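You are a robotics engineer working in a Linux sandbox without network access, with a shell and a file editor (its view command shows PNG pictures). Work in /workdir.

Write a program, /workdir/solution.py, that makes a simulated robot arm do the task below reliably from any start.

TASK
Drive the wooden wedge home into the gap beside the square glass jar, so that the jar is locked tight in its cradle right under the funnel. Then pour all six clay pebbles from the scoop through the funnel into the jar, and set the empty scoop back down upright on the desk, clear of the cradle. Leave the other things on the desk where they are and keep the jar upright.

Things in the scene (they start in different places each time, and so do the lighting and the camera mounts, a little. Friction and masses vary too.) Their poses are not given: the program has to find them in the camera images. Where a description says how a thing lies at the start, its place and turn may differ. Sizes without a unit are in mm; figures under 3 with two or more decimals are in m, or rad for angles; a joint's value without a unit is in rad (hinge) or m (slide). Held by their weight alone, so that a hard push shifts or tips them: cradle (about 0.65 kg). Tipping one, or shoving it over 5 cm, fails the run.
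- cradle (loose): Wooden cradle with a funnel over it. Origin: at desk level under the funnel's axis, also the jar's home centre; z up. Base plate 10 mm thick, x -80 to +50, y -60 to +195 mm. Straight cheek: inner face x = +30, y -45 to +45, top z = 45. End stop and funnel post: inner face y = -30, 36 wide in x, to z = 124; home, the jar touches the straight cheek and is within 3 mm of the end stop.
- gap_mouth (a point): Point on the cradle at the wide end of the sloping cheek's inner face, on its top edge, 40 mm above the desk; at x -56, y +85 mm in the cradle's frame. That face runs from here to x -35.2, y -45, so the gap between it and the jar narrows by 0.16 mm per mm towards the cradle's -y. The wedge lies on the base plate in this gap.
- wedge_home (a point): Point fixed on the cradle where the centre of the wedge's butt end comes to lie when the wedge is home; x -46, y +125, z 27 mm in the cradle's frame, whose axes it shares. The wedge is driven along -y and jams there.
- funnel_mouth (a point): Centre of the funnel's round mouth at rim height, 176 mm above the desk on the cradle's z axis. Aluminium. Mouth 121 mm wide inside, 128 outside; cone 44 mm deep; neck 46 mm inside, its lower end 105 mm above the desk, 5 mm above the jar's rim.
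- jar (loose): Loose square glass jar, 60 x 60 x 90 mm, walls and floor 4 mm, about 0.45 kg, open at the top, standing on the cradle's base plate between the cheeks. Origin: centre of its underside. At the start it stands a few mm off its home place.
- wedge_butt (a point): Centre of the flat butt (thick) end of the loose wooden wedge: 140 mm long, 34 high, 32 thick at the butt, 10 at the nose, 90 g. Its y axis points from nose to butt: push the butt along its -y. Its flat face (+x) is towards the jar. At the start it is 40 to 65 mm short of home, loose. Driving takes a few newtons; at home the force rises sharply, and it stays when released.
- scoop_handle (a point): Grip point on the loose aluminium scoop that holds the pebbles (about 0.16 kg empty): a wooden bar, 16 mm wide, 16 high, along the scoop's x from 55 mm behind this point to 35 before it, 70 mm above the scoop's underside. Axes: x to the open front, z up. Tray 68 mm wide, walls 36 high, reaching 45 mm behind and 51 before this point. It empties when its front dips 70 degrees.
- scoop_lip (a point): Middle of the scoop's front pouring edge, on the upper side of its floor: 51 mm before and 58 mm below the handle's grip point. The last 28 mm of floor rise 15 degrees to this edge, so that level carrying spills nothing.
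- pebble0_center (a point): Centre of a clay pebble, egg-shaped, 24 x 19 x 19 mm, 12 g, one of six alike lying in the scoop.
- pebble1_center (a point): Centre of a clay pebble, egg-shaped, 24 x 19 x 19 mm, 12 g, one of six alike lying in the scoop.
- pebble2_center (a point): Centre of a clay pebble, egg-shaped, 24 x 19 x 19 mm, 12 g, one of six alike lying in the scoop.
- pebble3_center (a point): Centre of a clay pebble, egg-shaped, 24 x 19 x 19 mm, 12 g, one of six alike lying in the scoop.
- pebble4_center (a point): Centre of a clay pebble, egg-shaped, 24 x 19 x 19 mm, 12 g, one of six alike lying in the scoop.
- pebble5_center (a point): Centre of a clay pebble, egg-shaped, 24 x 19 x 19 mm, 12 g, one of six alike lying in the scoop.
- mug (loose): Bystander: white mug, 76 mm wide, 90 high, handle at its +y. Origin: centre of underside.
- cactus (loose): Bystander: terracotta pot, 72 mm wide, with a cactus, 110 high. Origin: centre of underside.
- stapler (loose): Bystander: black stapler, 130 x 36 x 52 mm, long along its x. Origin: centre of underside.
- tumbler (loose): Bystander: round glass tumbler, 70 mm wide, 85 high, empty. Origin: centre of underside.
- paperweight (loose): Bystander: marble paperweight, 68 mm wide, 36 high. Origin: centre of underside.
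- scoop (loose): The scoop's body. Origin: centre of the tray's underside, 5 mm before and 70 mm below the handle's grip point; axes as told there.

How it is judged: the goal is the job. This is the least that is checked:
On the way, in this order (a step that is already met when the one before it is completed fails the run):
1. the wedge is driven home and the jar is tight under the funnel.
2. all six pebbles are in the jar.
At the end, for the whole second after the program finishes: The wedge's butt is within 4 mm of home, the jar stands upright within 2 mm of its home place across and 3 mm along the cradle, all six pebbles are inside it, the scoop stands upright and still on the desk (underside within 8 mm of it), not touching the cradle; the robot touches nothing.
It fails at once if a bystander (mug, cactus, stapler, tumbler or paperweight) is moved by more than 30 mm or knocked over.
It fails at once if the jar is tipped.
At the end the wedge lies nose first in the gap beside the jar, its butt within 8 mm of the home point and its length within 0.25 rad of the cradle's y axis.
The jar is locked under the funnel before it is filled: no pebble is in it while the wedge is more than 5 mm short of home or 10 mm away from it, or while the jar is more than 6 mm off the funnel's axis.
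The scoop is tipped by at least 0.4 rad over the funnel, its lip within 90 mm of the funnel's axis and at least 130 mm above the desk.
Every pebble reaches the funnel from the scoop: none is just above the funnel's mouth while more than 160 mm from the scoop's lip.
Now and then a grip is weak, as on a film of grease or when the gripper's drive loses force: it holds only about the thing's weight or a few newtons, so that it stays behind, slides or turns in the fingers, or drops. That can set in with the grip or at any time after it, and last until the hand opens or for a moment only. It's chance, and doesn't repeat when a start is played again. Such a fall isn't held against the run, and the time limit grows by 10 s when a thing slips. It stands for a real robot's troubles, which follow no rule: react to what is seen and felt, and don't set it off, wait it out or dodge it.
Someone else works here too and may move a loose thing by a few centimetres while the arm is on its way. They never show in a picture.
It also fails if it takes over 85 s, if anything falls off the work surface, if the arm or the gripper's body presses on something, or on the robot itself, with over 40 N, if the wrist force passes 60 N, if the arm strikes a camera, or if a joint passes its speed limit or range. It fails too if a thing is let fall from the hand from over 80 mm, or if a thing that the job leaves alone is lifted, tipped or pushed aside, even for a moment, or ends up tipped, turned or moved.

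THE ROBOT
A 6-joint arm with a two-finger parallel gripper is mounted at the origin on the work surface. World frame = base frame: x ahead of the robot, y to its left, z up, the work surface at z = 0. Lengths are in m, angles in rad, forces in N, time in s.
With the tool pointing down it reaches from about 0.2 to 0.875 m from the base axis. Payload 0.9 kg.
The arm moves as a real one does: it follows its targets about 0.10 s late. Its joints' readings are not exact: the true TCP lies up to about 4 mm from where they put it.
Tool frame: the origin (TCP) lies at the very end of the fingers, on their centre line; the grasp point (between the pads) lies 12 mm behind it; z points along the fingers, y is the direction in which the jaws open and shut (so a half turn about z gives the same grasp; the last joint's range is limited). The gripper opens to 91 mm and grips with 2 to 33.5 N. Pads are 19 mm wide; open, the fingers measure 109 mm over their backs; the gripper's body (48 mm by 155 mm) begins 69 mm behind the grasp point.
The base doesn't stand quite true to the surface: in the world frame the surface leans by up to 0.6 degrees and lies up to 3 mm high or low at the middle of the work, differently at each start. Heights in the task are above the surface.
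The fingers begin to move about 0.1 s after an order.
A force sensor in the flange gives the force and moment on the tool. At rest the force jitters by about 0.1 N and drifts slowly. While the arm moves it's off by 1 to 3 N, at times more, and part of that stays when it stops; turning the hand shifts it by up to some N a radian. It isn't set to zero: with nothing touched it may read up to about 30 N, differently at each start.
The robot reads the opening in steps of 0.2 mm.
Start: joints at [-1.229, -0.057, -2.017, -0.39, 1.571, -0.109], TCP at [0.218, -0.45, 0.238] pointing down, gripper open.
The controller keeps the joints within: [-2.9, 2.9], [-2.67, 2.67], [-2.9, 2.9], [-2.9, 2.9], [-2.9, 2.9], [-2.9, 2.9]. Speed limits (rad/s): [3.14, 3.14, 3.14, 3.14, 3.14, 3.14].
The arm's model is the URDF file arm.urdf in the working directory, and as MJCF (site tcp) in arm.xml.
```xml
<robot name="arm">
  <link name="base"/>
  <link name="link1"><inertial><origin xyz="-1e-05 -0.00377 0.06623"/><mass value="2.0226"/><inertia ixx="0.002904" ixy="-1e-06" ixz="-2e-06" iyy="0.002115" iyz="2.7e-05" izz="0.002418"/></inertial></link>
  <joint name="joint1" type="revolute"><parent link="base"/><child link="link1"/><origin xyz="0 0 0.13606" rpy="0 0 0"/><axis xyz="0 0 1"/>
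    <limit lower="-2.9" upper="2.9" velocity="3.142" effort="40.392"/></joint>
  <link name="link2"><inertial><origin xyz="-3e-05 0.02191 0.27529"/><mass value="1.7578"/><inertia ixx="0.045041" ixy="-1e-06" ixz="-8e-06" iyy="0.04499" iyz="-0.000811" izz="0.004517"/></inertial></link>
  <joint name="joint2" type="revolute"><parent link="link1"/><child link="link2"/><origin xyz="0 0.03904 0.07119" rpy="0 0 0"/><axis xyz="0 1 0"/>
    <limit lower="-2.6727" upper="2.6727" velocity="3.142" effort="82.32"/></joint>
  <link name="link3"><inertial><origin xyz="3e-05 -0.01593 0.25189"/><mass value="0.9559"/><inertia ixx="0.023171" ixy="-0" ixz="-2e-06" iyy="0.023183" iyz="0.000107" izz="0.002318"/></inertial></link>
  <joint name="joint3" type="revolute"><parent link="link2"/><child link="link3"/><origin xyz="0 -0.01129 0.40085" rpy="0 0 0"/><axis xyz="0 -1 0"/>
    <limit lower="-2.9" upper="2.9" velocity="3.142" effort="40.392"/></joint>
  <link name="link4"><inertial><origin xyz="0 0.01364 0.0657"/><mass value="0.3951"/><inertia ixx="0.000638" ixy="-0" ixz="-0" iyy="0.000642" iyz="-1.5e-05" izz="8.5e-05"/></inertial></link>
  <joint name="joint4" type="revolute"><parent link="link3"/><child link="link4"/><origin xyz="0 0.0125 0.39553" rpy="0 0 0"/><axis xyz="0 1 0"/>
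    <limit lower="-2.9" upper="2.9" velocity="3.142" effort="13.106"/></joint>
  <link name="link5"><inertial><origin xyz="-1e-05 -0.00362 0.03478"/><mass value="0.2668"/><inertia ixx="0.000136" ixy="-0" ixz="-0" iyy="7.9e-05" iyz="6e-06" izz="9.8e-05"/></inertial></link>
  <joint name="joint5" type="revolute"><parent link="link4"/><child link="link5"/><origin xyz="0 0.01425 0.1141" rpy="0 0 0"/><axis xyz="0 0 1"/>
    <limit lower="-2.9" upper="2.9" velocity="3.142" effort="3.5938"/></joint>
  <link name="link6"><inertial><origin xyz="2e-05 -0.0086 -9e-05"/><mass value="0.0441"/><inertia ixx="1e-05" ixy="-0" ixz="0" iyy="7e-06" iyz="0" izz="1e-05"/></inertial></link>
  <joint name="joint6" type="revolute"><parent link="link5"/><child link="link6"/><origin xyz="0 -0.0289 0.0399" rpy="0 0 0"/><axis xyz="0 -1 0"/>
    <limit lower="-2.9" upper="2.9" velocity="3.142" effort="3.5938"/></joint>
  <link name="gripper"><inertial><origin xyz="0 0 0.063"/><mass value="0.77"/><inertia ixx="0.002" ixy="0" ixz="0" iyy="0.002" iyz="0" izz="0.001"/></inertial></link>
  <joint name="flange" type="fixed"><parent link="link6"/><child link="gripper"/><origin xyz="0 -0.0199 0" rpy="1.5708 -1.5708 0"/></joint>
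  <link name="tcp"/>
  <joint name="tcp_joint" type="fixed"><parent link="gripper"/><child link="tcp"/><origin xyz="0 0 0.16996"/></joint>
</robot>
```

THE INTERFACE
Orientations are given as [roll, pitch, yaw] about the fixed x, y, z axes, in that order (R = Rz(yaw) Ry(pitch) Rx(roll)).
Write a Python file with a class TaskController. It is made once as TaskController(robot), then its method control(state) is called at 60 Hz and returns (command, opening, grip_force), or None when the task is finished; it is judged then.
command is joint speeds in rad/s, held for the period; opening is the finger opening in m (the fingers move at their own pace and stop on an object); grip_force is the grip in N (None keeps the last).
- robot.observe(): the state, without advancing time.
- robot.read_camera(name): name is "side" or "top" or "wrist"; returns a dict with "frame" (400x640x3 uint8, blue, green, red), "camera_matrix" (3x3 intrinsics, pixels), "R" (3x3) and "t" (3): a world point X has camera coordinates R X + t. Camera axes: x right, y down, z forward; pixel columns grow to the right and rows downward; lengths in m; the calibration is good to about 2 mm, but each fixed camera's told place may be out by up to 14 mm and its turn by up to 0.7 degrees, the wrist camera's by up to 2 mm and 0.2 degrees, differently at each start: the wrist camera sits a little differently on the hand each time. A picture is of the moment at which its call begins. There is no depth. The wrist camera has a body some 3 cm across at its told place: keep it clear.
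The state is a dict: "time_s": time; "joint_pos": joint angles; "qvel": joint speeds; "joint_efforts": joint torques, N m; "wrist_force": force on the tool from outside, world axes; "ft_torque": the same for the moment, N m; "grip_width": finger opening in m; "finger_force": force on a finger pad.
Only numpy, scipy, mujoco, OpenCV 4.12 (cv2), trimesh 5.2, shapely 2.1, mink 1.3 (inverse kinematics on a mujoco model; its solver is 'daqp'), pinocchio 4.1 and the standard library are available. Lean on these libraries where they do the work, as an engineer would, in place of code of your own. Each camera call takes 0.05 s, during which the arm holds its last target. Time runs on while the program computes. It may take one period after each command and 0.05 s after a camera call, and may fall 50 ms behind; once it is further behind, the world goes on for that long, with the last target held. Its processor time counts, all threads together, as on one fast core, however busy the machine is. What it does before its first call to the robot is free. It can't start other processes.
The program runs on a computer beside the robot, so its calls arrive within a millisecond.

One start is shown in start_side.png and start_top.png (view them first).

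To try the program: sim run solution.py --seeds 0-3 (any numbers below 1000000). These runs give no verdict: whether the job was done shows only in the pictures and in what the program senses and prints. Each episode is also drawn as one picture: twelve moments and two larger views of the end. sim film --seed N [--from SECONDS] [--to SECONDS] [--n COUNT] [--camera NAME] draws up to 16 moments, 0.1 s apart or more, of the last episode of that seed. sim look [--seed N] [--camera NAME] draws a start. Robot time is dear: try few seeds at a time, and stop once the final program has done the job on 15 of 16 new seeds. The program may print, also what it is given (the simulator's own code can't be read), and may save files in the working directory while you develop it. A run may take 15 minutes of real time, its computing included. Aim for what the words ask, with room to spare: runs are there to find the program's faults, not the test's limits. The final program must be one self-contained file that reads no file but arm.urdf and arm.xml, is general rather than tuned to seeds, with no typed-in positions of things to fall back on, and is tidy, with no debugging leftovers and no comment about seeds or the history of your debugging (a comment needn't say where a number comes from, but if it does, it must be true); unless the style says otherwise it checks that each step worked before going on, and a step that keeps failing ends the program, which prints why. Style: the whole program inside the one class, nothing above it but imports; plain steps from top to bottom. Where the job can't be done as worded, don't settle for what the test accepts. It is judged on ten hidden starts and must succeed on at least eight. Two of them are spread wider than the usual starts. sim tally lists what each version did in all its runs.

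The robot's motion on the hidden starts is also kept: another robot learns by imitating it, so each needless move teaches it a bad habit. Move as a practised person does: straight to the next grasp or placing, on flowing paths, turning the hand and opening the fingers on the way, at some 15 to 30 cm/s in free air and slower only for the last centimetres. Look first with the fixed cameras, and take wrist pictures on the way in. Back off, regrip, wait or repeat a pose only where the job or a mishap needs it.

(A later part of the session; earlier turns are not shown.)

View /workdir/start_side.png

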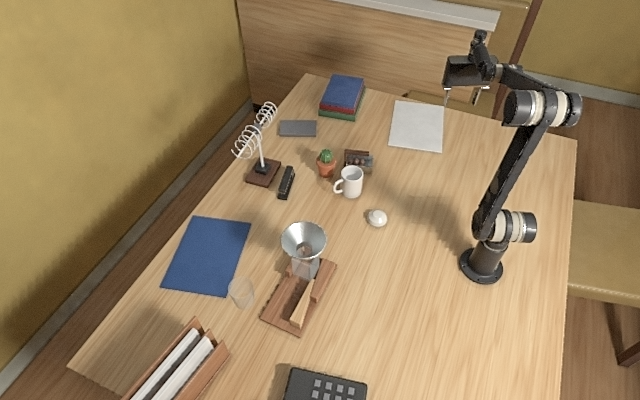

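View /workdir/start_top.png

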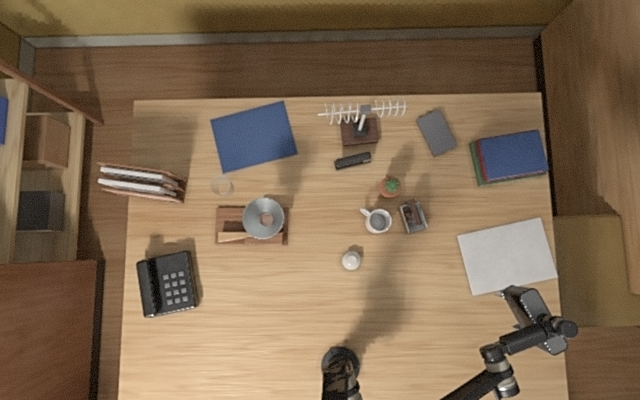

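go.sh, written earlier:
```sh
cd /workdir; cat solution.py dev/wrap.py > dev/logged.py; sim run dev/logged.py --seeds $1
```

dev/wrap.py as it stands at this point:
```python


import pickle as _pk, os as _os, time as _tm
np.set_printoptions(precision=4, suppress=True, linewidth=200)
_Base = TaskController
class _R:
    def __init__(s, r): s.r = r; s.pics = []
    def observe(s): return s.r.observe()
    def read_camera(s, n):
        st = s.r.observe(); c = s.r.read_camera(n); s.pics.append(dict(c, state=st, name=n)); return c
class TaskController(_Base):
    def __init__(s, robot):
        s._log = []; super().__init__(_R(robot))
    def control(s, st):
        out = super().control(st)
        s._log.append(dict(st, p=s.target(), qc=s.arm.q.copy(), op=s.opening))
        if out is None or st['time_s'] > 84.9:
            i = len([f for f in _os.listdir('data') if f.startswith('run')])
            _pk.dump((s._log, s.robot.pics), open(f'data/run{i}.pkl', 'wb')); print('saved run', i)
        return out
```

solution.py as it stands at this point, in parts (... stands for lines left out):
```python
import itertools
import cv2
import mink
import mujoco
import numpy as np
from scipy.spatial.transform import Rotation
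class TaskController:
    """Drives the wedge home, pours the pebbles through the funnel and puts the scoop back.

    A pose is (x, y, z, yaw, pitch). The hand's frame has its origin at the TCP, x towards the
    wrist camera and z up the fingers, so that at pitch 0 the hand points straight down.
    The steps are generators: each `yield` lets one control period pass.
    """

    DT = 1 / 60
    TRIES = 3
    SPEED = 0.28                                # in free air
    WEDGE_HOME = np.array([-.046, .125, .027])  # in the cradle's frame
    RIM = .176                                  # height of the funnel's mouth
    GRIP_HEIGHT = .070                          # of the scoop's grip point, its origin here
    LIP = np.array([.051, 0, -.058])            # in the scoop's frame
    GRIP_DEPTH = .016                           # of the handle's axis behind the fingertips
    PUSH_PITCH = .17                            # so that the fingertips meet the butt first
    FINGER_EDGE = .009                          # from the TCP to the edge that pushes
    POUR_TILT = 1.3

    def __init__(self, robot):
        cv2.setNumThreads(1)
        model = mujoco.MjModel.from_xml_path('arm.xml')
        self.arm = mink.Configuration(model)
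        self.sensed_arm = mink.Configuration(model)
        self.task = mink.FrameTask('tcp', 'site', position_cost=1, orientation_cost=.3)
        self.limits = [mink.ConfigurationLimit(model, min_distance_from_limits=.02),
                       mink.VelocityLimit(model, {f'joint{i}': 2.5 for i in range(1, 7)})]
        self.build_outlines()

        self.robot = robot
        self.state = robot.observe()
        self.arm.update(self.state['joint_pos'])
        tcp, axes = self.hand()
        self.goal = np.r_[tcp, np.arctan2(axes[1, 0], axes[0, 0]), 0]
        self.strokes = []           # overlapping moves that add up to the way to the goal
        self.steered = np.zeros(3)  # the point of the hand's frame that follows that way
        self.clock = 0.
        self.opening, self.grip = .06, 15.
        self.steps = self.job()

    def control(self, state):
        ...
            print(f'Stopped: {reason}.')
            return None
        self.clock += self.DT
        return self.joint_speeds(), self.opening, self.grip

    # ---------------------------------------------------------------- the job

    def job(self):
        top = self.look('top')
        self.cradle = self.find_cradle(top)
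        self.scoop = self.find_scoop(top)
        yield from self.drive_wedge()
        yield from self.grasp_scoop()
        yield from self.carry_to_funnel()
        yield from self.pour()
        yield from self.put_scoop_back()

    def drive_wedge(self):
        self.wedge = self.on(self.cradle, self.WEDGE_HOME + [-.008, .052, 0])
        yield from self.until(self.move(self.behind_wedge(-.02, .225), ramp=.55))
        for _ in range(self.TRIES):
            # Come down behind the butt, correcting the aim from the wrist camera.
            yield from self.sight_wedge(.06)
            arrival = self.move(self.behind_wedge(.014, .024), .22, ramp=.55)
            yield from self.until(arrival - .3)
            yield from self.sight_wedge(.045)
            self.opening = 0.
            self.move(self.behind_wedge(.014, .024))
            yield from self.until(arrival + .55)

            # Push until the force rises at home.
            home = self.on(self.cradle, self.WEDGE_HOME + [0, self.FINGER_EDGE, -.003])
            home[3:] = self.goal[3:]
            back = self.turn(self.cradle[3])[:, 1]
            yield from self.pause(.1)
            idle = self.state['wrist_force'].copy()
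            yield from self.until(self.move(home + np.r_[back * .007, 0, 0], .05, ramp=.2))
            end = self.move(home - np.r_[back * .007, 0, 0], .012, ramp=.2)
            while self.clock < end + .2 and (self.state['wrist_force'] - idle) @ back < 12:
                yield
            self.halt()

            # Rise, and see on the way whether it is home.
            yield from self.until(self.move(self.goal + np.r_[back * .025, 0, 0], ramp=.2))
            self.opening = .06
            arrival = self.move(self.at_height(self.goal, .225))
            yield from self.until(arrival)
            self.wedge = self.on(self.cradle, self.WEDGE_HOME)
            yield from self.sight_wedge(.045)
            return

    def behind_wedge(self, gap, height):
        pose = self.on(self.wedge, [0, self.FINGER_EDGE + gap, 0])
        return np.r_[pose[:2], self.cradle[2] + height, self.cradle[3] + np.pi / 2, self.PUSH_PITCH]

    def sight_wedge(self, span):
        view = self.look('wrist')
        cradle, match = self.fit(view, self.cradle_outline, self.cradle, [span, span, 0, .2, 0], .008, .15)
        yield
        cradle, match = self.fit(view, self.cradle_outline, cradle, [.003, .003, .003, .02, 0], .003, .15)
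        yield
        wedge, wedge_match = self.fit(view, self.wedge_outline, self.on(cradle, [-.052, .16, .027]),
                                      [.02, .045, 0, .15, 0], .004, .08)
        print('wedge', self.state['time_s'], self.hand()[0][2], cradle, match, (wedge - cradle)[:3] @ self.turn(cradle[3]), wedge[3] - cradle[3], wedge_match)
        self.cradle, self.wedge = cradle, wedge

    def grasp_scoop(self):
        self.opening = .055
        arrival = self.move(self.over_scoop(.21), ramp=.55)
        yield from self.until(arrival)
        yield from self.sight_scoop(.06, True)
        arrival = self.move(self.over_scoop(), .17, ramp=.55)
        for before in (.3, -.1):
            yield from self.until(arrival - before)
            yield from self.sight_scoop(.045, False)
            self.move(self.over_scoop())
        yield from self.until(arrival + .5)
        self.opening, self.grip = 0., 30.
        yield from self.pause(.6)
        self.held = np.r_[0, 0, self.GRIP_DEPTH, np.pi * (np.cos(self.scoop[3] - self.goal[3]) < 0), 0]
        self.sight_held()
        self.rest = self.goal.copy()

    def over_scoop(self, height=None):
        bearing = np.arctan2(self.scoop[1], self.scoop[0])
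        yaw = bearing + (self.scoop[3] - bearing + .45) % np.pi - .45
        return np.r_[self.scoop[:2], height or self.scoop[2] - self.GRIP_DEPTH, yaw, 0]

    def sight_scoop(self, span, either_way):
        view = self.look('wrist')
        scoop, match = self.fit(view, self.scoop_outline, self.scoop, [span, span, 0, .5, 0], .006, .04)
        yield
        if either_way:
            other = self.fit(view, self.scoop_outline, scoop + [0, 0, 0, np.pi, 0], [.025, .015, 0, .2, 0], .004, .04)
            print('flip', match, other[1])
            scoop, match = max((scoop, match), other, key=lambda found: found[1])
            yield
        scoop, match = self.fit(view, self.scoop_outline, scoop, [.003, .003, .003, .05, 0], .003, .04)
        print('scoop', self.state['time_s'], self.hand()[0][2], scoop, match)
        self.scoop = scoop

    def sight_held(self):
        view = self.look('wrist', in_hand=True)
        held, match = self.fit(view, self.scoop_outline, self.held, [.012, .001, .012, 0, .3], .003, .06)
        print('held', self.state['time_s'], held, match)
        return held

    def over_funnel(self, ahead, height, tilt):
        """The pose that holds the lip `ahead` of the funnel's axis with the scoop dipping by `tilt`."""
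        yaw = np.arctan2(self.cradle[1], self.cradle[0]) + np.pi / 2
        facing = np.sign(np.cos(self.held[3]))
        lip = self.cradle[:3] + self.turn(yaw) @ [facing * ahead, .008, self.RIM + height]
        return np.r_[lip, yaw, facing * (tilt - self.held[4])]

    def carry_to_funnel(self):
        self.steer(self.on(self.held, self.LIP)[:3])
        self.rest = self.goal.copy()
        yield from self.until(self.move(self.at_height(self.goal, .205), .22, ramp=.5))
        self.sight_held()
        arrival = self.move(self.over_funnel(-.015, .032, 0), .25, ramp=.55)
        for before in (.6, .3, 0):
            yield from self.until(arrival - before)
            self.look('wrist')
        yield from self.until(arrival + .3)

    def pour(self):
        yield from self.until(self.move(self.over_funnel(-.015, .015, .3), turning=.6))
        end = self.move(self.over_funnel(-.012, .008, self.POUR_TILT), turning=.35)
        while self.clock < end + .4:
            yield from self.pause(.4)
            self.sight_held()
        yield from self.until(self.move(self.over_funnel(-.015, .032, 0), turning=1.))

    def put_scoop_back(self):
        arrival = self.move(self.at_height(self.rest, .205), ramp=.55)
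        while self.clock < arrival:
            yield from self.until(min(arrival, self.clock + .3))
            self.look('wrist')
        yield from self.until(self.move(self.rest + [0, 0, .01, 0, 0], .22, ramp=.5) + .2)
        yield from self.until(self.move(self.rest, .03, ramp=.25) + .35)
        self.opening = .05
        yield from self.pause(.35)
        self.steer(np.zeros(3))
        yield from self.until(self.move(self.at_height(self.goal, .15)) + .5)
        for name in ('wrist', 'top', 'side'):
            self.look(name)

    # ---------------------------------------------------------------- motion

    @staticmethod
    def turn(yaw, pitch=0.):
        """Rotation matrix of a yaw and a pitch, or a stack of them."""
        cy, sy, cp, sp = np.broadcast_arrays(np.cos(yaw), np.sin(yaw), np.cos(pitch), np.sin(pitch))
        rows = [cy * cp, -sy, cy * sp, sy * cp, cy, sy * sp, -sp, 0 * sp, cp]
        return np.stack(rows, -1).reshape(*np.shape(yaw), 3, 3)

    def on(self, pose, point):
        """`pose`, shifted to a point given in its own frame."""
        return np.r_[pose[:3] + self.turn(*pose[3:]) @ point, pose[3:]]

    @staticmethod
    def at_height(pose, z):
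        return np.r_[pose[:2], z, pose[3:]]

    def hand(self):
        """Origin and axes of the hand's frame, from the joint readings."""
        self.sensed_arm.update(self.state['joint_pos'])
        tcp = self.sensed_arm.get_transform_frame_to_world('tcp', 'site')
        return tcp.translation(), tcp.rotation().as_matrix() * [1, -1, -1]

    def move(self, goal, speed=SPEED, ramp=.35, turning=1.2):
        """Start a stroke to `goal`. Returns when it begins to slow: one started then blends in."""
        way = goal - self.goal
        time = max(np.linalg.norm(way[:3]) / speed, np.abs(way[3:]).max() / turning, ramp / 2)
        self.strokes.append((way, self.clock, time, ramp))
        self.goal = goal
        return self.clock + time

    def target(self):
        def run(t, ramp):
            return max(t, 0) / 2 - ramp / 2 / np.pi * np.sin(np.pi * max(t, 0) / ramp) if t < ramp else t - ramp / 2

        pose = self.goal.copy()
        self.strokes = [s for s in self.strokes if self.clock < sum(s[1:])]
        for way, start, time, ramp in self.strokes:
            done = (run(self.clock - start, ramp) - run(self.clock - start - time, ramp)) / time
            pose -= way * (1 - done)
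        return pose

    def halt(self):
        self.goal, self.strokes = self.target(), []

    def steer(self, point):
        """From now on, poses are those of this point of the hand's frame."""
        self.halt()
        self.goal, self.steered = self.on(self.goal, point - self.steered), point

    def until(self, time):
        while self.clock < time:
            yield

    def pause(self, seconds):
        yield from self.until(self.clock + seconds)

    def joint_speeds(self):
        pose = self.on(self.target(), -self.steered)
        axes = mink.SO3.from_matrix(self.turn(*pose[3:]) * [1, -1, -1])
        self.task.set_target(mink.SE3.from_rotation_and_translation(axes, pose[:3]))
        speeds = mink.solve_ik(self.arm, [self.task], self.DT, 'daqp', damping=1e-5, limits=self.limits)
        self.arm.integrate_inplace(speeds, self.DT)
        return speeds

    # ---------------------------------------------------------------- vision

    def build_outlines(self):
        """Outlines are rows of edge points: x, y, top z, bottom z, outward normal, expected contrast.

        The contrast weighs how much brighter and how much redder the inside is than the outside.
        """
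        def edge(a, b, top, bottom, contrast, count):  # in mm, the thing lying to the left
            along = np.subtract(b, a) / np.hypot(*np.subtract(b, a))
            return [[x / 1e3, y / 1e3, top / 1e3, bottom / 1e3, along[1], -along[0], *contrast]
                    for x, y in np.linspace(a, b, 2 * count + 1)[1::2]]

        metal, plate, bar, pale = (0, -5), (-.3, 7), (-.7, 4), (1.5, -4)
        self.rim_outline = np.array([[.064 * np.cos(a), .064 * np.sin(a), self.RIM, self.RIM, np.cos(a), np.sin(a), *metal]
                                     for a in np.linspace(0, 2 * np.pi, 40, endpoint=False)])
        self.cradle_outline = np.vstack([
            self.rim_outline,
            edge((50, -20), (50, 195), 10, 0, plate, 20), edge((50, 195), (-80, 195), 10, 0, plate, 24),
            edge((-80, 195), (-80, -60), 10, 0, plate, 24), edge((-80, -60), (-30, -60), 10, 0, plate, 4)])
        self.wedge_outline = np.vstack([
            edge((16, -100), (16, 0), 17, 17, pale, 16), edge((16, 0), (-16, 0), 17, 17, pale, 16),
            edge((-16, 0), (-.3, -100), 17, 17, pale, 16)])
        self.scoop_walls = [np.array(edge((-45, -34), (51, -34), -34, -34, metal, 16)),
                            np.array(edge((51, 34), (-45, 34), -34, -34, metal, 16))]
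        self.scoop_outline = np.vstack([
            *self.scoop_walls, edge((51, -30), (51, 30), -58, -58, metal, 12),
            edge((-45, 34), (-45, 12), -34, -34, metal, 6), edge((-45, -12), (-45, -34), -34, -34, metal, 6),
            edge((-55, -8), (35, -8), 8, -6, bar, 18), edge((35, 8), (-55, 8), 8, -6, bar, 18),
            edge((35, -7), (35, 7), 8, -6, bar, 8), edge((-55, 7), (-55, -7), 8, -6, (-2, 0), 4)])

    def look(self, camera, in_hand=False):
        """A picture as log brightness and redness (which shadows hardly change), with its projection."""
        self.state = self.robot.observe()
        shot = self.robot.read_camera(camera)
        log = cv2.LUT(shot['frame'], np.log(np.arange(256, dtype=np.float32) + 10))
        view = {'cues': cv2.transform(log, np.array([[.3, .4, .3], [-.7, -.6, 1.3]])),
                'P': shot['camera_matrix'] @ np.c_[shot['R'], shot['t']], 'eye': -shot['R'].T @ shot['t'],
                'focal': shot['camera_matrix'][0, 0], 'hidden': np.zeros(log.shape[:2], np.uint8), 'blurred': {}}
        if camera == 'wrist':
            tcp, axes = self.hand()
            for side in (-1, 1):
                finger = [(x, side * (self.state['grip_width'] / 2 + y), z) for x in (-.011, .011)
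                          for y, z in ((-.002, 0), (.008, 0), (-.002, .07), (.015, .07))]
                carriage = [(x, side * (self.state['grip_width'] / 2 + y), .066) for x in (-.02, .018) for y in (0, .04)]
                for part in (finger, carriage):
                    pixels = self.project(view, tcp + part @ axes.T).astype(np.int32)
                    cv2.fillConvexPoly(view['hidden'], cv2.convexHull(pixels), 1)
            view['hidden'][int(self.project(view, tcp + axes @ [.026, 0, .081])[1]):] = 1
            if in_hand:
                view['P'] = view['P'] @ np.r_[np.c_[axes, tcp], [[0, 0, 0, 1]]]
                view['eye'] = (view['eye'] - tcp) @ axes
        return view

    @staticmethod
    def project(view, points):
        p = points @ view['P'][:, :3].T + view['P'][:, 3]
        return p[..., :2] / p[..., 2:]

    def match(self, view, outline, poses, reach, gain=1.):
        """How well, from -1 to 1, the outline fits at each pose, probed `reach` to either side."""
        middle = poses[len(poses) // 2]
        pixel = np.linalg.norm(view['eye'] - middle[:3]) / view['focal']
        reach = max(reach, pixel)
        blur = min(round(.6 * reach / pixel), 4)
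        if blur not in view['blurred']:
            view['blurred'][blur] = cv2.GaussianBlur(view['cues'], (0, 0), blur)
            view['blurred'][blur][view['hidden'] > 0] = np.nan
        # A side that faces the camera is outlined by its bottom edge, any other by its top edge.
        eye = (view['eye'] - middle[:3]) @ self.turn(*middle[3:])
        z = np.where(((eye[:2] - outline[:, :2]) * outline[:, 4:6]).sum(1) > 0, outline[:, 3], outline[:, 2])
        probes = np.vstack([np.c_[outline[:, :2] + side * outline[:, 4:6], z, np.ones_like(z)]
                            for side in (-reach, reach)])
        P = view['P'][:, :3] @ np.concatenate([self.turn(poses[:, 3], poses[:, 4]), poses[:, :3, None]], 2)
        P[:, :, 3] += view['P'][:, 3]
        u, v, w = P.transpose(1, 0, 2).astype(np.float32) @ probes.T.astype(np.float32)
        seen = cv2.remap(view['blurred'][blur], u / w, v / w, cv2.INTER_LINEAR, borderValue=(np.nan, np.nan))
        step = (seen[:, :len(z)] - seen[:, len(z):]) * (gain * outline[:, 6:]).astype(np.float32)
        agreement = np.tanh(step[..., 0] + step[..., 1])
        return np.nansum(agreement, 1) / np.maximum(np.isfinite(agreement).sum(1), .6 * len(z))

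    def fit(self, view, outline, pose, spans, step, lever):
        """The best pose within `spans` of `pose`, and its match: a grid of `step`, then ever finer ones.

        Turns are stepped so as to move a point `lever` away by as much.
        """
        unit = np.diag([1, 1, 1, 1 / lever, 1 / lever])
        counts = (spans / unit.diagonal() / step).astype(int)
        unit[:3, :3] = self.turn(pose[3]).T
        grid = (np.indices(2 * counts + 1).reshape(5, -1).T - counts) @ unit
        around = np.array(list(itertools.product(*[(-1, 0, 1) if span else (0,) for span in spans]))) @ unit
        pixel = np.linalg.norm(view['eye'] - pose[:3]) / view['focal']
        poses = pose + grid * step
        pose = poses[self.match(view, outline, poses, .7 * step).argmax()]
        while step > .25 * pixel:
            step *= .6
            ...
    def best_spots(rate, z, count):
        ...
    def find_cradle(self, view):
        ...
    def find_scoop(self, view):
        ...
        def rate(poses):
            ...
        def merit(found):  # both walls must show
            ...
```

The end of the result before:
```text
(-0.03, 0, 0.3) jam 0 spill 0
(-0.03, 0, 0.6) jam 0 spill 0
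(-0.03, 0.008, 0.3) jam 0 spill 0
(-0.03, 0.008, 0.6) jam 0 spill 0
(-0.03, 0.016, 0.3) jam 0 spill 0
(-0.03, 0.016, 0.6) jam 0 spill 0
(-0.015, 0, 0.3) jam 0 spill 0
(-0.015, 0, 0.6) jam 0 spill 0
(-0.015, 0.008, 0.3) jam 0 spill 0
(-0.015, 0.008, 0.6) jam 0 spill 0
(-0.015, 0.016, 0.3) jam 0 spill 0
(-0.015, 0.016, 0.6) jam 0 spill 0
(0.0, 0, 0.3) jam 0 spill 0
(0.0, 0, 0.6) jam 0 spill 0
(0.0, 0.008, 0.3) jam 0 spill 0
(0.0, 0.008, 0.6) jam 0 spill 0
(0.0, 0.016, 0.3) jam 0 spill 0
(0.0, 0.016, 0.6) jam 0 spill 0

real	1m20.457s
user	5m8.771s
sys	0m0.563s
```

```bash
cd /workdir; python - <<'E'
s=open('solution.py').read()
a=s.index("    def job(self):");b=s.index("    # ---------------------------------------------------------------- motion")
s=s[:a]+'''    def job(self):
        top = self.look('top')
        self.cradle = self.find_cradle(top)
        self.scoop = self.find_scoop(top)

        # 1. Lock the jar.
        yield from self.go_over_wedge()
        for _ in range(self.TRIES):
            yield from self.push_wedge()
            if (yield from self.rise_and_check_wedge()):
                break
        else:
            raise RuntimeError('the wedge will not lock the jar in its place')

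        # 2. Pour, and put the scoop back. After a slip it is put down and grasped afresh.
        yield from self.go_over_scoop()
        for _ in range(self.TRIES + 1):
            try:
                yield from self.grasp_scoop()
                yield from self.carry_to_funnel()
                yield from self.pour()
            except self.Slip as slip:
                print(f'Slip: {slip}.', self.state['time_s'])
                yield from self.level_scoop()
            yield from self.put_scoop_back()
            if (yield from self.rise_and_check_scoop()):
                break
        else:
            raise RuntimeError('the scoop keeps slipping')
        if self.funnel_blocked:
            raise RuntimeError('pebbles are stuck in the funnel')

    # ---------------------------------------------------------------- the wedge

    def go_over_wedge(self):
        self.wedge = self.on(self.cradle, self.WEDGE_HOME + [-.008, .052, 0])
        yield from self.until(self.move(self.behind_wedge(-.02, self.TRAVEL_HEIGHT), ramp=.55) + .1)
        if not (yield from self.sight_wedge(.07)):
            yield from self.settle()
            if not (yield from self.sight_wedge(.09)):
                raise RuntimeError('the wedge is not to be seen in the cradle')

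    def push_wedge(self):
        # Come down behind the butt. Go on only when a close look agrees with the aim.
        for _ in range(self.TRIES):
            aim = self.behind_wedge(.014, .085)
            yield from self.until(self.move(aim, .24, ramp=.5) + .2)
            seen = yield from self.sight_wedge(.05)
            if seen and np.linalg.norm(self.behind_wedge(.014, .085)[:2] - aim[:2]) < .012:
                break
        else:
            raise RuntimeError('the wedge cannot be made out from close by')
        self.opening = 0.
        yield from self.until(self.move(self.behind_wedge(.012, .024), .15) + .4)

        # Push. The wrist's moment tells the force far more steadily than its force reading does.
        home = np.r_[self.on(self.cradle, self.WEDGE_HOME + [0, self.FINGER_EDGE, -.003])[:3], self.goal[3:]]
        back = np.r_[self.turn(self.cradle[3])[:, 1], 0, 0]
        lever = self.turn(self.cradle[3])[:, 0] / self.TOOL_LENGTH
        forces, driving = [], None
        slow_from = self.move(home + .008 * back, .06, ramp=.2)
        while self.clock < slow_from + 1.6:
            forces.append(self.state['ft_torque'] @ lever)
            force, to_go = np.mean(forces[-3:]), (self.hand()[0] - home[:3]) @ back[:3]
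            if driving is None and self.clock >= slow_from:
                driving = np.median(forces[-10:])
                self.move(home - .008 * back, .012, ramp=.2)
            if force - forces[0] > 15 or driving is not None and to_go < .003 and force > driving + 1.6:
                break
            yield
        print('push', to_go, driving - forces[0], force - forces[0])
        self.halt()
        yield from self.pause(.15)
        yield from self.until(self.move(self.goal + .012 * back, ramp=.25) + .05)

    def rise_and_check_wedge(self):
        self.opening = .055
        yield from self.until(self.move(self.at_height(self.goal, self.TRAVEL_HEIGHT), ramp=.45))
        if not (yield from self.sight_wedge(.025)):
            return False
        short = (self.wedge - self.cradle)[:3] @ self.turn(self.cradle[3])[:, 1] - self.WEDGE_HOME[1]
        jar, match = self.fit(self.view, self.jar_outline, self.cradle, [0, .012, 0, 0, 0], .001, 1)
        jar_off = (jar - self.cradle)[:3] @ self.turn(self.cradle[3])[:, 1]
        print('short', short, 'jar', jar_off, match)
        return short < .003

    def behind_wedge(self, gap, height):
        pose = self.on(self.wedge, [0, self.FINGER_EDGE + gap, 0])
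        return np.r_[pose[:2], self.cradle[2] + height, self.cradle[3] + np.pi / 2, self.PUSH_PITCH]

    def sight_wedge(self, span):
        """Update the cradle's and the wedge's poses from the wrist camera; False if they don't show."""
        self.view = view = self.look('wrist')
        cradle, _ = self.fit(view, self.cradle_outline, self.cradle, [span, span, 0, .3, 0], .009, .15)
        yield
        cradle, match = self.fit(view, self.cradle_outline, cradle, [.003, .003, .003, .02, 0], .003, .15)
        yield
        wedge, wedge_match = self.fit(view, self.wedge_outline, self.on(cradle, [-.052, .165, .027]),
                                      [.025, .05, 0, .2, 0], .004, .08)
        print('wedge', self.state['time_s'], self.hand()[0][2].round(3), cradle, match, (wedge - cradle)[:3] @ self.turn(cradle[3]), wedge[3] - cradle[3], wedge_match)
        if match < .4 or wedge_match < .5:
            return False
        self.cradle, self.wedge = cradle, wedge
        return True

    # ---------------------------------------------------------------- the scoop

    def go_over_scoop(self):
        yield from self.until(self.move(self.over_scoop(.14, afresh=True), ramp=.55) + .15)
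        if not (yield from self.sight_scoop(.07, .6)):
            yield from self.search_scoop()

    def grasp_scoop(self):
        # Come down over the handle. Go on only when a close look agrees with the aim.
        self.held, self.opening = None, .055
        for _ in range(self.TRIES + 1):
            aim = self.over_scoop(.03)
            yield from self.until(self.move(aim, .22, ramp=.5) + .2)
            if not (yield from self.sight_scoop(.05, .5)):
                yield from self.search_scoop()
            elif np.abs((self.over_scoop(.03) - aim) * [1, 1, 0, .05, 0]).max() < .01:
                break
        else:
            raise RuntimeError('the scoop cannot be made out from close by')
        yield from self.until(self.move(self.over_scoop(-self.GRIP_DEPTH), .12) + .2)
        self.opening, self.grip = 0., self.FIRM
        closed_by = self.clock + .9
        while self.clock < closed_by and self.state['finger_force'] < .8 * self.FIRM:
            yield
        yield from self.pause(.05)

        tcp, axes = self.hand()
        offset = (self.scoop[:3] - tcp) @ axes
        self.held = np.r_[offset[0], 0, offset[2], np.pi * (np.cos(self.scoop[3] - self.goal[3]) < 0), 0]
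        self.steer(self.on(self.held, self.LIP)[:3])
        self.rest = self.goal
        self.feel_grip()

    def over_scoop(self, height, afresh=False):
        """The hand's pose above the grip point. Of its two turns, the one nearer to the pour's is preferred."""
        bearing = np.arctan2(self.scoop[1], self.scoop[0])
        lowest = bearing - .55 if afresh else min(self.goal[3] - np.pi / 2, bearing - .4)
        return np.r_[self.scoop[:2], self.scoop[2] + height, lowest + (self.scoop[3] - lowest) % np.pi, 0]

    def sight_scoop(self, span, turn):
        """Update the standing scoop's pose from the wrist camera; False if it doesn't show."""
        self.view = view = self.look('wrist')
        rough, _ = self.fit(view, self.scoop_outline, self.scoop, [span, span, 0, turn, 0], .007, .04)
        found = []
        for flip in (0, np.pi):
            yield
            found.append(self.fit(view, self.scoop_outline, rough + [0, 0, 0, flip, 0], [.025, .009, 0, .11, 0], .004, .04))
        yield
        scoop, match = self.fit(view, self.scoop_outline, max(found, key=lambda f: f[1])[0], [.003, .003, .003, .05, 0], .003, .04)
        print('scoop', self.state['time_s'], self.hand()[0][2].round(3), scoop, match, np.array([f[1] for f in found]))
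        if match < .6:
            return False
        self.scoop = scoop
        return True

    def search_scoop(self):
        """Draw the arm out of the top camera's way, find the scoop again and go over it."""
        yield from self.until(self.move(self.at_height(self.goal, self.TRAVEL_HEIGHT)))
        inward = .25 / np.linalg.norm(self.goal[:2])
        self.move(self.goal * [inward, inward, 1, 1, 0])
        yield from self.settle()
        self.scoop = self.find_scoop(self.look('top'))
        yield from self.until(self.move(self.over_scoop(.14, afresh=True), ramp=.55) + .3)
        if not (yield from self.sight_scoop(.05, .5)):
            raise RuntimeError('the scoop does not stand upright on the desk')

    def carry_to_funnel(self):
        yield from self.hold_until(self.move(self.at_height(self.goal, self.lip_height()), .25, ramp=.5) - .15)
        self.see_grip()
        yield from self.hold_until(self.clock + .15)
        arrival, in_view = self.move_by_funnel(self.over_funnel(0))
        yield from self.hold_until(in_view)
        funnel, match = self.fit(self.look('wrist'), self.funnel_outline, self.cradle, [.045, .045, 0, 0, 0], .005, 1)
        print('funnel', self.state['time_s'], funnel - self.cradle, match)
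        if match > .45:
            self.cradle = funnel
            arrival = max(arrival, self.move(self.over_funnel(0), .1) - .1)
        yield from self.hold_until(arrival + .3)

    def pour(self):
        yield from self.hold_until(self.move(self.over_funnel(.45), turning=.6))
        self.see_grip()
        yield from self.hold_until(self.move(self.over_funnel(self.POUR_TILT), turning=.75) + .45)
        self.see_grip()
        yield from self.hold_until(self.move(self.over_funnel(0), ramp=.45, turning=1.1) + .1)

    def lip_height(self):
        """At which the level scoop passes over the funnel."""
        return self.cradle[2] + self.RIM + .03

    def over_funnel(self, tilt):
        """The lip's pose for pouring at `tilt`. The hand tips across the arm, to whichever side the scoop faces."""
        yaw = np.arctan2(self.cradle[1], self.cradle[0]) + np.pi / 2
        facing = np.cos(self.held[3])
        lip = self.cradle[:3] - self.turn(yaw)[:, 0] * facing * .018
        return np.r_[lip[:2], self.lip_height() - min(.04 * tilt, .018), yaw, facing * (tilt - self.held[4])]

    def move_by_funnel(self, goal):
        """Start a stroke. Returns when it begins to slow, and when the wrist camera best sees the funnel."""
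        way = np.linspace(self.goal, goal, 41)
        misses = [np.linalg.norm((self.on(pose, [.09, 0, 0] - self.steered)[:2] - self.cradle[:2])) for pose in way]
        arrival = self.move(goal, ramp=.55, turning=1.4)
        return arrival, self.clock + .35 + (arrival - self.clock) * np.argmin(misses) / 40

    def hold_until(self, time):
        while self.clock < time:
            self.feel_grip()
            yield

    def holding(self):
        return self.held is not None and self.state['grip_width'] > .01

    def feel_grip(self):
        if not self.holding():
            raise self.Slip('the scoop is not between the fingers')
        if self.state['finger_force'] < .4 * self.FIRM:
            raise self.Slip('the grip has lost its force')

    def see_grip(self):
        if self.sight_held():
            raise self.Slip('the scoop has shifted in the fingers')

    def sight_held(self):
        """Update the scoop's pose in the hand if the wrist camera shows that it has changed; True if so."""
        view = self.look('wrist', in_hand=True)
        _, as_before = self.fit(view, self.scoop_outline, self.held, [.001, .001, .001, 0, .01], .002, .06)
        held, match = self.fit(view, self.scoop_outline, self.held, [.016, .001, .016, 0, .7], .004, .06)
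        moved = np.linalg.norm(self.on(held, self.LIP)[:3] - self.on(self.held, self.LIP)[:3])
        print('held', self.state['time_s'], self.held, as_before, held, match, moved)
        if match < max(as_before + .12, .45) or moved < .007:
            return False
        self.held = held
        return True

    def level_scoop(self):
        """After a slip: bring the hand upright, clear of the funnel."""
        self.brake()
        if abs(self.goal[4]) > .01:
            yield from self.until(self.move(np.r_[self.goal[:2], self.lip_height() + .015, self.goal[3], 0]) + .1)

    def put_scoop_back(self):
        if self.holding() and np.linalg.norm(self.goal[:2] - self.rest[:2]) > .005:
            arrival, in_view = self.move_by_funnel(self.at_height(self.rest, self.goal[2]))
            yield from self.until(min(in_view, arrival))
            self.funnel_blocked = self.sight_blockage()
            yield from self.until(arrival)
        if self.holding():
            yield from self.until(self.move(self.at_height(self.rest, min(self.goal[2], self.rest[2] + .04)), .25, ramp=.5) + .15)
        if self.holding():
            # Level the scoop as it now sits in the fingers, and lower it until the desk takes its weight.
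            self.sight_held()
            stand = self.on(self.rest, [0, 0, 0])
            tcp = self.scoop[:3] - self.turn(self.rest[3], -np.cos(self.held[3]) * self.held[4]) @ self.held[:3]
            stand = self.on(np.r_[tcp, self.rest[3], -np.cos(self.held[3]) * self.held[4]], self.steered)
            yield from self.until(self.move(stand + [0, 0, .006, 0, 0], .12, ramp=.3) + .1)
            end = self.move(stand - [0, 0, .008, 0, 0], .025, ramp=.2) + .3
            forces = [self.state['wrist_force'][2]] * 3
            while self.clock < end and np.mean(forces[-3:]) < np.median(forces) + 2.5:
                forces.append(self.state['wrist_force'][2])
                yield
            print('down', self.target() - self.rest, self.target() - stand)
        self.halt()
        self.dropped = not self.holding()
        self.steer(np.zeros(3))
        self.held, self.opening = None, .055
        yield from self.pause(.25)

    def sight_blockage(self):
        """Whether the wrist camera sees anything brown on the funnel's cone."""
        view = self.look('wrist')
        funnel, match = self.fit(view, self.funnel_outline, self.cradle, [.01, .01, 0, 0, 0], .004, 1)
        radius, angle = np.meshgrid(np.linspace(.029, .05, 8), np.linspace(0, 2 * np.pi, 60))
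        cone = np.stack([radius * np.cos(angle), radius * np.sin(angle), .105 + 1.17 * radius], -1)
        red = self.redness(view, funnel[:3] + cone.reshape(-1, 3))
        print('cone', match, len(red), np.percentile(red, [10, 50, 90, 98]) if len(red) else 0)
        return match > .45 and np.count_nonzero(red > np.median(red) + .25) > 8

    def rise_and_check_scoop(self):
        """True if the scoop stands empty on the desk."""
        self.move(self.at_height(self.goal, max(self.goal[2], self.scoop[2] + .05)) * [1, 1, 1, 1, 0], .2)
        yield from self.settle()
        if not (yield from self.sight_scoop(.05, .5)):
            yield from self.search_scoop()
        x, y = np.meshgrid(np.linspace(-.036, .044, 21), np.r_[-.024:-.012:4j, .012:.024:4j])
        floor = np.stack([x, y, 0 * x - .056], -1).reshape(-1, 3)
        red = self.redness(self.view, self.scoop[:3] + floor @ self.turn(self.scoop[3]).T)
        print('tray', len(red), np.percentile(red, [10, 50, 90, 98]))
        return np.count_nonzero(red > np.percentile(red, 10) + .3) < 8

'''+s[b:]
s=s.replace('''    DT = 1 / 60
''','''    class Slip(Exception):
        """The grip on the scoop is no longer sound."""

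    DT = 1 / 60
''')
s=s.replace('''    WEDGE_HOME =''','''    TRAVEL_HEIGHT = .22                         # of the fingertips, clear of the funnel
    FIRM = 32.                                  # grip force
    TOOL_LENGTH = .168                          # from the force sensor down to the pushing fingertips
    WEDGE_HOME =''').replace("FINGER_EDGE = .009 ","FINGER_EDGE = .010 ")
s=s.replace("        self.steps = self.job()","        self.cradle = self.wedge = self.scoop = self.held = self.rest = self.view = None\n        self.funnel_blocked = False\n        self.steps = self.job()")
s=s.replace('''    def steer(''','''    def brake(self):
        """Come smoothly to a stop: drop the strokes and run their speed down to nothing."""
        here = self.target()
        self.clock += self.DT
        speed = (self.target() - here) / self.DT
        self.clock -= self.DT
        ramp = .25
        self.strokes = [(speed * ramp, self.clock - ramp, ramp, ramp)]
        self.goal = here + speed * ramp / 2

    def steer(''')
s=s.replace('''    def joint_speeds(''','''    def settle(self):
        while self.strokes:
            yield

    def joint_speeds(''')
a=s.index("        metal, plate, bar");b=s.index("        self.cradle_outline")
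s=s[:a]+'''        def circle(radius, z, contrast, count):
            return [[radius * np.cos(a), radius * np.sin(a), z, z, np.cos(a), np.sin(a), *contrast]
                    for a in np.linspace(0, 2 * np.pi, count, endpoint=False)]

        metal, plate, bar, pale = (0, -5), (-.3, 7), (-.7, 4), (1.5, -4)
        self.rim_outline = np.array(circle(.064, self.RIM, metal, 40))
        self.funnel_outline = np.vstack([self.rim_outline, circle(.023, .132, (-1, 4), 20)])
        self.jar_outline = np.array(edge((24, 30), (-24, 30), 10, 10, metal, 16))
'''+s[b:]
s=s.replace('''            view['hidden'][int(''','''            if self.held is not None and not in_hand:
                box = self.held[:3] + np.array(list(itertools.product((-.058, .054), (-.037, .037), (-.07, -.03)))) @ self.turn(*self.held[3:]).T
                cv2.fillConvexPoly(view['hidden'], cv2.convexHull(self.project(view, tcp + box @ axes.T).astype(np.int32)), 1)
            view['hidden'][int(''')
s=s.replace('''    def match(''','''    def redness(self, view, points):
        """At those of the points that are in sight."""
        red = np.where(view['hidden'], np.float32('nan'), cv2.blur(view['cues'][..., 1], (3, 3)))
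        red = cv2.remap(red, self.project(view, points)[None].astype(np.float32), None, cv2.INTER_LINEAR, borderValue=np.nan)
        return red[np.isfinite(red)]

    def match(''')
open('solution.py','w').write(s)
w=open('dev/wrap.py').read()
w=w.replace("np.set_printoptions(precision=4","_p=print\ndef print(*a): _p(*[round(float(x),4) if isinstance(x,(float,np.floating)) else x for x in a])\nnp.set_printoptions(precision=4")
w=w.replace("        out = super().control(st)\n","        try: out = super().control(st)\n        except Exception:\n            import traceback; _p(traceback.format_exc()); out = None\n")
open('dev/wrap.py','w').write(w)
E
sh dev/go.sh 1-4
```

```text
seed 1: ran (18.05 s, 0.12 s of it while the program computed)
  peaks (forces smoothed over 0.04 s; joint_speed as a share of its limit): {'wrist_N': 3.28, 'joint_speed': 0.3}
  printed:
    top cradle [0.49   0.0826 0.     0.2562 0.    ] 0.8137
    top scoop [ 0.5204 -0.1248  0.07    0.5159  0.    ] [0.4374 0.4824 0.5592 0.5722 0.7658 0.911 ]
    wedge 2.8667 0.222 [ 0.5024  0.0628 -0.0018  0.2697  0.    ] 0.6766 [-0.0547  0.1771  0.027 ] 0.0194 0.9625
    wedge 3.7333 0.105 [ 0.5031  0.0636 -0.0002  0.2709  0.    ] 0.6017 [-0.0542  0.1718  0.027 ] 0.011 0.9018
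    push 0.002 1.1462 2.8553
    wedge 7.4167 0.156 [ 0.5024  0.0634 -0.0004  0.2723  0.    ] 0.5676 [-0.048   0.1399  0.027 ] 0.0012 0.5274
    short 0.0149 jar -0.0002 0.9305
    wedge 8.2833 0.106 [ 0.503   0.0633 -0.0003  0.275   0.    ] 0.5973 [-0.0458  0.1249  0.027 ] 0.009 0.9054
    wedge 8.8167 0.086 [ 0.5036  0.0635 -0.0001  0.279   0.    ] 0.5493 [-0.0488  0.1455  0.027 ] -0.0102 0.5852
    wedge 9.35 0.086 [ 0.5038  0.0634 -0.0003  0.2791  0.    ] 0.5772 [-0.0491  0.1453  0.027 ] -0.0092 0.5975
    push 0.0018 0.0186 1.765
    wedge 12.6333 0.156 [0.5032 0.0628 0.0002 0.2771 0.    ] 0.5112 [-0.0479  0.14    0.027 ] -0.0008 0.5468
    short 0.015 jar 0.0 0.9324
    wedge 13.5 0.107 [0.5036 0.0627 0.     0.2792 0.    ] 0.5805 [-0.0485  0.1428  0.027 ] -0.0023 0.592
    push 0.0014 0.0139 1.8539
    wedge 16.75 0.152 [0.5039 0.0621 0.0004 0.2811 0.    ] 0.531 [-0.0483  0.1405  0.027 ] 0.0025 0.5414
    short 0.0155 jar 0.0004 0.9362
    Stopped: the wedge will not lock the jar in its place.
    saved run 1
seed 2: ran (51.61 s, 0.21 s of it while the program computed)
  peaks (forces smoothed over 0.04 s; joint_speed as a share of its limit): {'wrist_N': 5.13, 'joint_speed': 0.52}
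  printed:
    top cradle [ 0.5789 -0.0077  0.     -0.2859  0.    ] 0.851
    top scoop [ 0.6124 -0.3073  0.07   -2.5071  0.    ] [0.3574 0.4342 0.4428 0.5075 0.9053 1.077 ]
    wedge 2.9167 0.224 [ 0.5684 -0.0084  0.0032 -0.2567  0.    ] 0.7968 [-0.057   0.1804  0.027 ] 0.0186 0.9924
    wedge 3.7833 0.111 [ 0.5682 -0.0101 -0.0012 -0.2577  0.    ] 0.6176 [-0.0572  0.1804  0.027 ] 0.0154 0.9906
    push 0.0004 0.2822 1.9451
    wedge 7.6667 0.157 [ 0.5695 -0.0097 -0.0006 -0.2525  0.    ] 0.6679 [-0.048   0.1224  0.027 ] 0.0 0.8961
    short -0.0026 jar -0.0024 0.8558
    scoop 9.55 0.215 [ 0.6017 -0.3084  0.0665 -2.5046  0.    ] 0.6729 [0.632  0.4874]
    scoop 10.3833 0.116 [ 0.6015 -0.3077  0.0641 -2.5069  0.    ] 0.6433 [0.5971 0.4935]
    Slip: the grip has lost its force. 11.65
    held 12.05 [0.0007 0.     0.0128 3.1416 0.    ] 0.5417 [-0.0006  0.      0.0034  3.1416  0.0443] 0.5871 0.0117
    down [-0.0005 -0.0004 -0.0048  0.      0.    ] [ 0.     0.    -0.008  0.     0.   ]
    scoop 14.2833 0.116 [ 0.6036 -0.3122  0.0628 -2.5217  0.    ] 0.6967 [0.6772 0.4858]
    tray 168 [0.0571 0.3869 0.4537 0.4966]
    scoop 14.8333 0.104 [ 0.6037 -0.3119  0.0629 -2.5217  0.    ] 0.6478 [0.6479 0.4818]
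    held 16.55 [0.0007 0.     0.0129 3.1416 0.    ] 0.5882 [ 0.0046 -0.0012  0.018   3.1416 -0.1119] 0.5917 0.0114
    funnel 17.9 [-0.0016 -0.0005  0.      0.      0.    ] 0.9224
    held 19.1333 [0.0007 0.     0.0129 3.1416 0.    ] 0.6325 [0.     0.0001 0.0171 3.1416 0.0261] 0.5482 0.003
    held 20.7833 [0.0007 0.     0.0129 3.1416 0.    ] 0.5792 [ 0.0014 -0.0022 -0.0031  3.1416  0.3098] 0.6481 0.0356
    cone 0.9795 331 [0.0256 0.0394 0.0599 0.0691]
    held 24.2333 [0.0007 0.     0.0129 3.1416 0.    ] 0.7724 [ 0.0011 -0.0011  0.0162  3.1416 -0.0647] 0.7658 0.0076
    down [-0.0006 -0.0004 -0.0009  0.      0.    ] [ 0.     0.    -0.004  0.     0.   ]
    scoop 26.2167 0.115 [ 0.6048 -0.3189  0.0631 -2.5357  0.    ] 0.806 [0.8022 0.6134]
    tray 168 [0.0458 0.054  0.427  0.4601]
    scoop 26.7833 0.102 [ 0.6049 -0.3187  0.0637 -2.5305  0.    ] 0.7869 [0.7891 0.6125]
    held 28.5167 [0.0007 0.     0.0128 3.1416 0.    ] 0.7785 [-0.0002 -0.0005  0.0151  3.1416  0.0334] 0.7851 0.0014
    funnel 29.8833 [-0.0002  0.0001  0.      0.      0.    ] 0.9606
    held 31.1333 [0.0007 0.     0.0128 3.1416 0.    ] 0.6474 [-0.0002 -0.0004  0.0152  3.1416  0.0256] 0.6151 0.0014
    held 32.7833 [0.0007 0.     0.0128 3.1416 0.    ] 0.4908 [ 0.0013 -0.0012  0.0006  3.1416  0.3504] 0.6501 0.0352
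    Slip: the scoop has shifted in the fingers. 32.7833
    cone 0.8713 254 [0.0251 0.0359 0.0577 0.0663]
    held 36.2333 [ 0.0013 -0.0012  0.0006  3.1416  0.3504] 0.4818 [-0.0002 -0.0005  0.0153  3.1416  0.032 ] 0.7974 0.0353
    down [-0.0017 -0.0006 -0.0012  0.      0.032 ] [ 0.      0.     -0.0036  0.      0.    ]
    scoop 38.2 0.116 [ 0.6078 -0.3227  0.064  -2.5324  0.    ] 0.8056 [0.8055 0.5861]
    tray 168 [0.0459 0.0544 0.4134 0.4579]
    scoop 38.7667 0.103 [ 0.6077 -0.323   0.063  -2.5317  0.    ] 0.822 [0.8209 0.6145]
    held 40.5 [0.0005 0.     0.0128 3.1416 0.    ] 0.772 [ 0.0035 -0.0015  0.0163  3.1416 -0.1258] 0.7742 0.0112
    funnel 41.8833 [ 0.0003 -0.0003  0.      0.      0.    ] 0.9661
    held 43.1333 [0.0005 0.     0.0128 3.1416 0.    ] 0.6809 [ 0.0003 -0.0017  0.0125  3.1416 -0.0442] 0.6818 0.0038
    held 44.7833 [0.0005 0.     0.0128 3.1416 0.    ] 0.5565 [ 0.001  -0.0023 -0.0057  3.1416  0.3347] 0.6459 0.0391
    cone 0.9798 334 [0.0256 0.0399 0.0607 0.0698]
    held 48.2833 [0.0005 0.     0.0128 3.1416 0.    ] 0.7604 [ 0.0033 -0.0015  0.0156  3.1416 -0.1228] 0.7746 0.0104
    down [-0.0004 -0.0003 -0.0003  0.      0.    ] [ 0.      0.     -0.0036  0.      0.    ]
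    scoop 50.2333 0.115 [ 0.6095 -0.3291  0.0634 -2.5413  0.    ] 0.8009 [0.8038 0.5759]
    tray 168 [0.0456 0.0559 0.4197 0.457 ]
    Stopped: the scoop keeps slipping.
    saved run 4
seed 3: ran (50.64 s, 0.19 s of it while the program computed)
  peaks (forces smoothed over 0.04 s; joint_speed as a share of its limit): {'wrist_N': 8.9, 'joint_speed': 0.46}
  printed:
    top cradle [ 0.5157 -0.0123  0.      0.0232  0.    ] 0.8185
    top scoop [ 0.5331 -0.1744  0.07    2.9614  0.    ] [0.423  0.4909 0.5798 0.6805 0.8182 1.0872]
    wedge 2.675 0.223 [ 0.5121 -0.0049 -0.0034  0.0185  0.    ] 0.6838 [-0.0593  0.172   0.027 ] 0.0379 0.9973
    wedge 3.5583 0.105 [ 0.5136 -0.0059 -0.0077  0.0499  0.    ] 0.6279 [-0.055   0.1724  0.027 ] 0.0068 0.9916
    push 0.0023 1.0692 2.6888
    wedge 7.1083 0.154 [ 0.5142 -0.0039 -0.0001  0.0544  0.    ] 0.6366 [-0.0475  0.126   0.027 ] -0.0068 0.8974
    short 0.001 jar 0.001 0.9025
    scoop 8.875 0.213 [ 0.5291 -0.1633  0.0662  2.9478  0.    ] 0.8485 [0.8305 0.6233]
    scoop 9.7083 0.115 [ 0.5287 -0.1625  0.0643  2.9647  0.    ] 0.6841 [0.6711 0.5565]
    Slip: the grip has lost its force. 10.9417
    held 11.3417 [-0.0017  0.      0.0144  3.1416  0.    ] 0.5981 [ 0.0001 -0.0013  0.0096  3.1416 -0.0224] 0.5495 0.0039
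    down [ 0.0017 -0.0003 -0.0064  0.      0.    ] [ 0.     0.    -0.008  0.     0.   ]
    scoop 13.575 0.115 [ 0.528  -0.165   0.0644  2.9647  0.    ] 0.6964 [0.6888 0.565 ]
    tray 168 [0.0327 0.3369 0.4365 0.4922]
    scoop 14.125 0.103 [ 0.528  -0.165   0.0647  2.9654  0.    ] 0.6519 [0.645  0.5618]
    held 15.8417 [-0.0017  0.      0.0145  3.1416  0.    ] 0.6147 [ 0.0007 -0.0013  0.0195  3.1416 -0.0517] 0.5788 0.0078
    funnel 17.0583 [-0.002  -0.0007  0.      0.      0.    ] 0.757
    held 18.4083 [-0.0017  0.      0.0145  3.1416  0.    ] 0.6271 [-0.0037 -0.0013  0.0115  3.1416  0.0526] 0.6145 0.0058
    held 20.0583 [-0.0017  0.      0.0145  3.1416  0.    ] 0.5792 [-0.0002 -0.0017 -0.0015  3.1416  0.3578] 0.5678 0.0392
    cone 0.6313 161 [0.0195 0.0324 0.0479 0.0565]
    held 23.4917 [-0.0017  0.      0.0145  3.1416  0.    ] 0.7823 [-0.0018 -0.0011  0.0143  3.1416 -0.0844] 0.7843 0.0066
    down [ 0.0016 -0.0003  0.0004  0.      0.    ] [ 0.      0.     -0.0011  0.      0.    ]
    scoop 25.3583 0.115 [ 0.527  -0.1677  0.0643  2.9634  0.    ] 0.8068 [0.807  0.6661]
    tray 168 [0.0297 0.0343 0.3755 0.4088]
    scoop 25.925 0.102 [ 0.5269 -0.1677  0.064   2.9634  0.    ] 0.8139 [0.8177 0.6697]
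    held 27.675 [-0.0016  0.      0.0145  3.1416  0.    ] 0.7289 [-0.0001 -0.0011  0.017   3.1416 -0.0498] 0.7191 0.0054
    funnel 28.9083 [-0.0002 -0.      0.      0.      0.    ] 0.756
    held 30.2583 [-0.0016  0.      0.0145  3.1416  0.    ] 0.6352 [-0.0035 -0.0011  0.0134  3.1416  0.0459] 0.6282 0.0036
    held 31.9083 [-0.0016  0.      0.0145  3.1416  0.    ] 0.5174 [ 0.0001 -0.0017 -0.0013  3.1416  0.3517] 0.569 0.0388
    cone 0.6572 165 [0.0215 0.0327 0.0503 0.0575]
    held 35.3417 [-0.0016  0.      0.0145  3.1416  0.    ] 0.7311 [-0.0008 -0.0009  0.0168  3.1416 -0.022 ] 0.7326 0.0036
    down [ 0.0016 -0.0003 -0.0037  0.      0.    ] [ 0.      0.     -0.0052  0.      0.    ]
    scoop 37.3917 0.114 [ 0.53   -0.1711  0.0636  2.9646  0.    ] 0.8159 [0.8163 0.6394]
    tray 168 [0.0313 0.034  0.3767 0.4206]
    scoop 37.9583 0.102 [ 0.53   -0.1711  0.0638  2.9654  0.    ] 0.8221 [0.8253 0.6925]
    held 39.675 [-0.0016  0.      0.0144  3.1416  0.    ] 0.7253 [ 0.0006 -0.0011  0.0182  3.1416 -0.058 ] 0.7347 0.007
    funnel 40.9083 [ 0.     -0.0002  0.      0.      0.    ] 0.7766
    held 42.2583 [-0.0016  0.      0.0144  3.1416  0.    ] 0.6567 [-0.0024 -0.0013  0.0118  3.1416 -0.0041] 0.6612 0.003
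    held 43.9083 [-0.0016  0.      0.0144  3.1416  0.    ] 0.4946 [-0.0002 -0.0019 -0.0015  3.1416  0.3767] 0.5763 0.0404
    cone 0.6779 173 [0.0205 0.0314 0.0493 0.0586]
    held 47.3417 [-0.0016  0.      0.0144  3.1416  0.    ] 0.7877 [ 0.0006 -0.0012  0.0154  3.1416 -0.0765] 0.746 0.0055
    down [ 0.0016 -0.0003 -0.0008  0.      0.    ] [ 0.      0.     -0.0023  0.      0.    ]
    scoop 49.275 0.114 [ 0.5329 -0.1745  0.0636  2.9654  0.    ] 0.8212 [0.8206 0.6475]
    tray 168 [0.0311 0.0343 0.3768 0.4175]
    Stopped: the scoop keeps slipping.
    saved run 3
seed 4: ran (22.72 s, 0.12 s of it while the program computed)
  peaks (forces smoothed over 0.04 s; joint_speed as a share of its limit): {'wrist_N': 6.11, 'joint_speed': 0.46}
  printed:
    top cradle [ 0.5896  0.12    0.     -0.285   0.    ] 0.7611
    top scoop [ 0.5389 -0.1125  0.07    2.3229  0.    ] [0.2355 0.3872 0.5674 0.6532 0.9044 1.1484]
    wedge 3.3333 0.224 [ 0.6045  0.1405 -0.0009 -0.2494  0.    ] 0.48 [-0.057   0.1539  0.027 ] 0.0077 0.9856
    wedge 4.2 0.109 [ 0.5983  0.1175  0.0004 -0.2527  0.    ] 0.5844 [-0.0568  0.177   0.027 ] 0.0076 0.9739
    push -0.0021 0.2239 2.0295
    wedge 8.3833 0.154 [ 0.5979  0.1177 -0.     -0.2537  0.    ] 0.644 [-0.0483  0.1213  0.027 ] 0.0078 0.8844
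    short -0.0037 jar -0.011 0.8181
    scoop 10.0 0.215 [ 0.5459 -0.1163  0.076   2.3257  0.    ] 0.7725 [0.726  0.4625]
    scoop 10.7833 0.127 [ 0.5479 -0.1169  0.0719  2.3302  0.    ] 0.7303 [0.6442 0.4074]
    held 12.5167 [0.0014 0.     0.0131 0.     0.    ] 0.676 [ 0.0003 -0.0004  0.0114  0.     -0.0331] 0.6755 0.0009
    funnel 13.7333 [-0.0011 -0.0012  0.      0.      0.    ] 0.7322
    held 14.9167 [0.0014 0.     0.0131 0.     0.    ] 0.4857 [ 0.0013 -0.0011  0.0148  0.     -0.3175] 0.5094 0.0257
    held 16.55 [0.0014 0.     0.0131 0.     0.    ] 0.4688 [ 0.0099 -0.0026  0.0272  0.     -0.6293] 0.3682 0.0643
    cone 0.8643 367 [0.0558 0.0666 0.0779 0.1092]
    held 19.4333 [0.0014 0.     0.0131 0.     0.    ] 0.6665 [ 0.0004 -0.0008  0.0106  0.     -0.0917] 0.7742 0.0048
    down [ 0.001  -0.001  -0.0011  0.      0.    ] [ 0.     0.    -0.004  0.     0.   ]
    scoop 21.4167 0.123 [ 0.5515 -0.1145  0.0717  2.3323  0.    ] 0.8581 [0.8554 0.5858]
    tray 168 [0.0617 0.0719 0.1401 0.3479]
    saved run 2
seed 1 drawn, picture: /workdir/pics/film_8_1.png
seed 2 drawn, picture: /workdir/pics/film_8_2.png
seed 3 drawn, picture: /workdir/pics/film_8_3.png
seed 4 drawn, picture: /workdir/pics/film_8_4.png
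4 run
```

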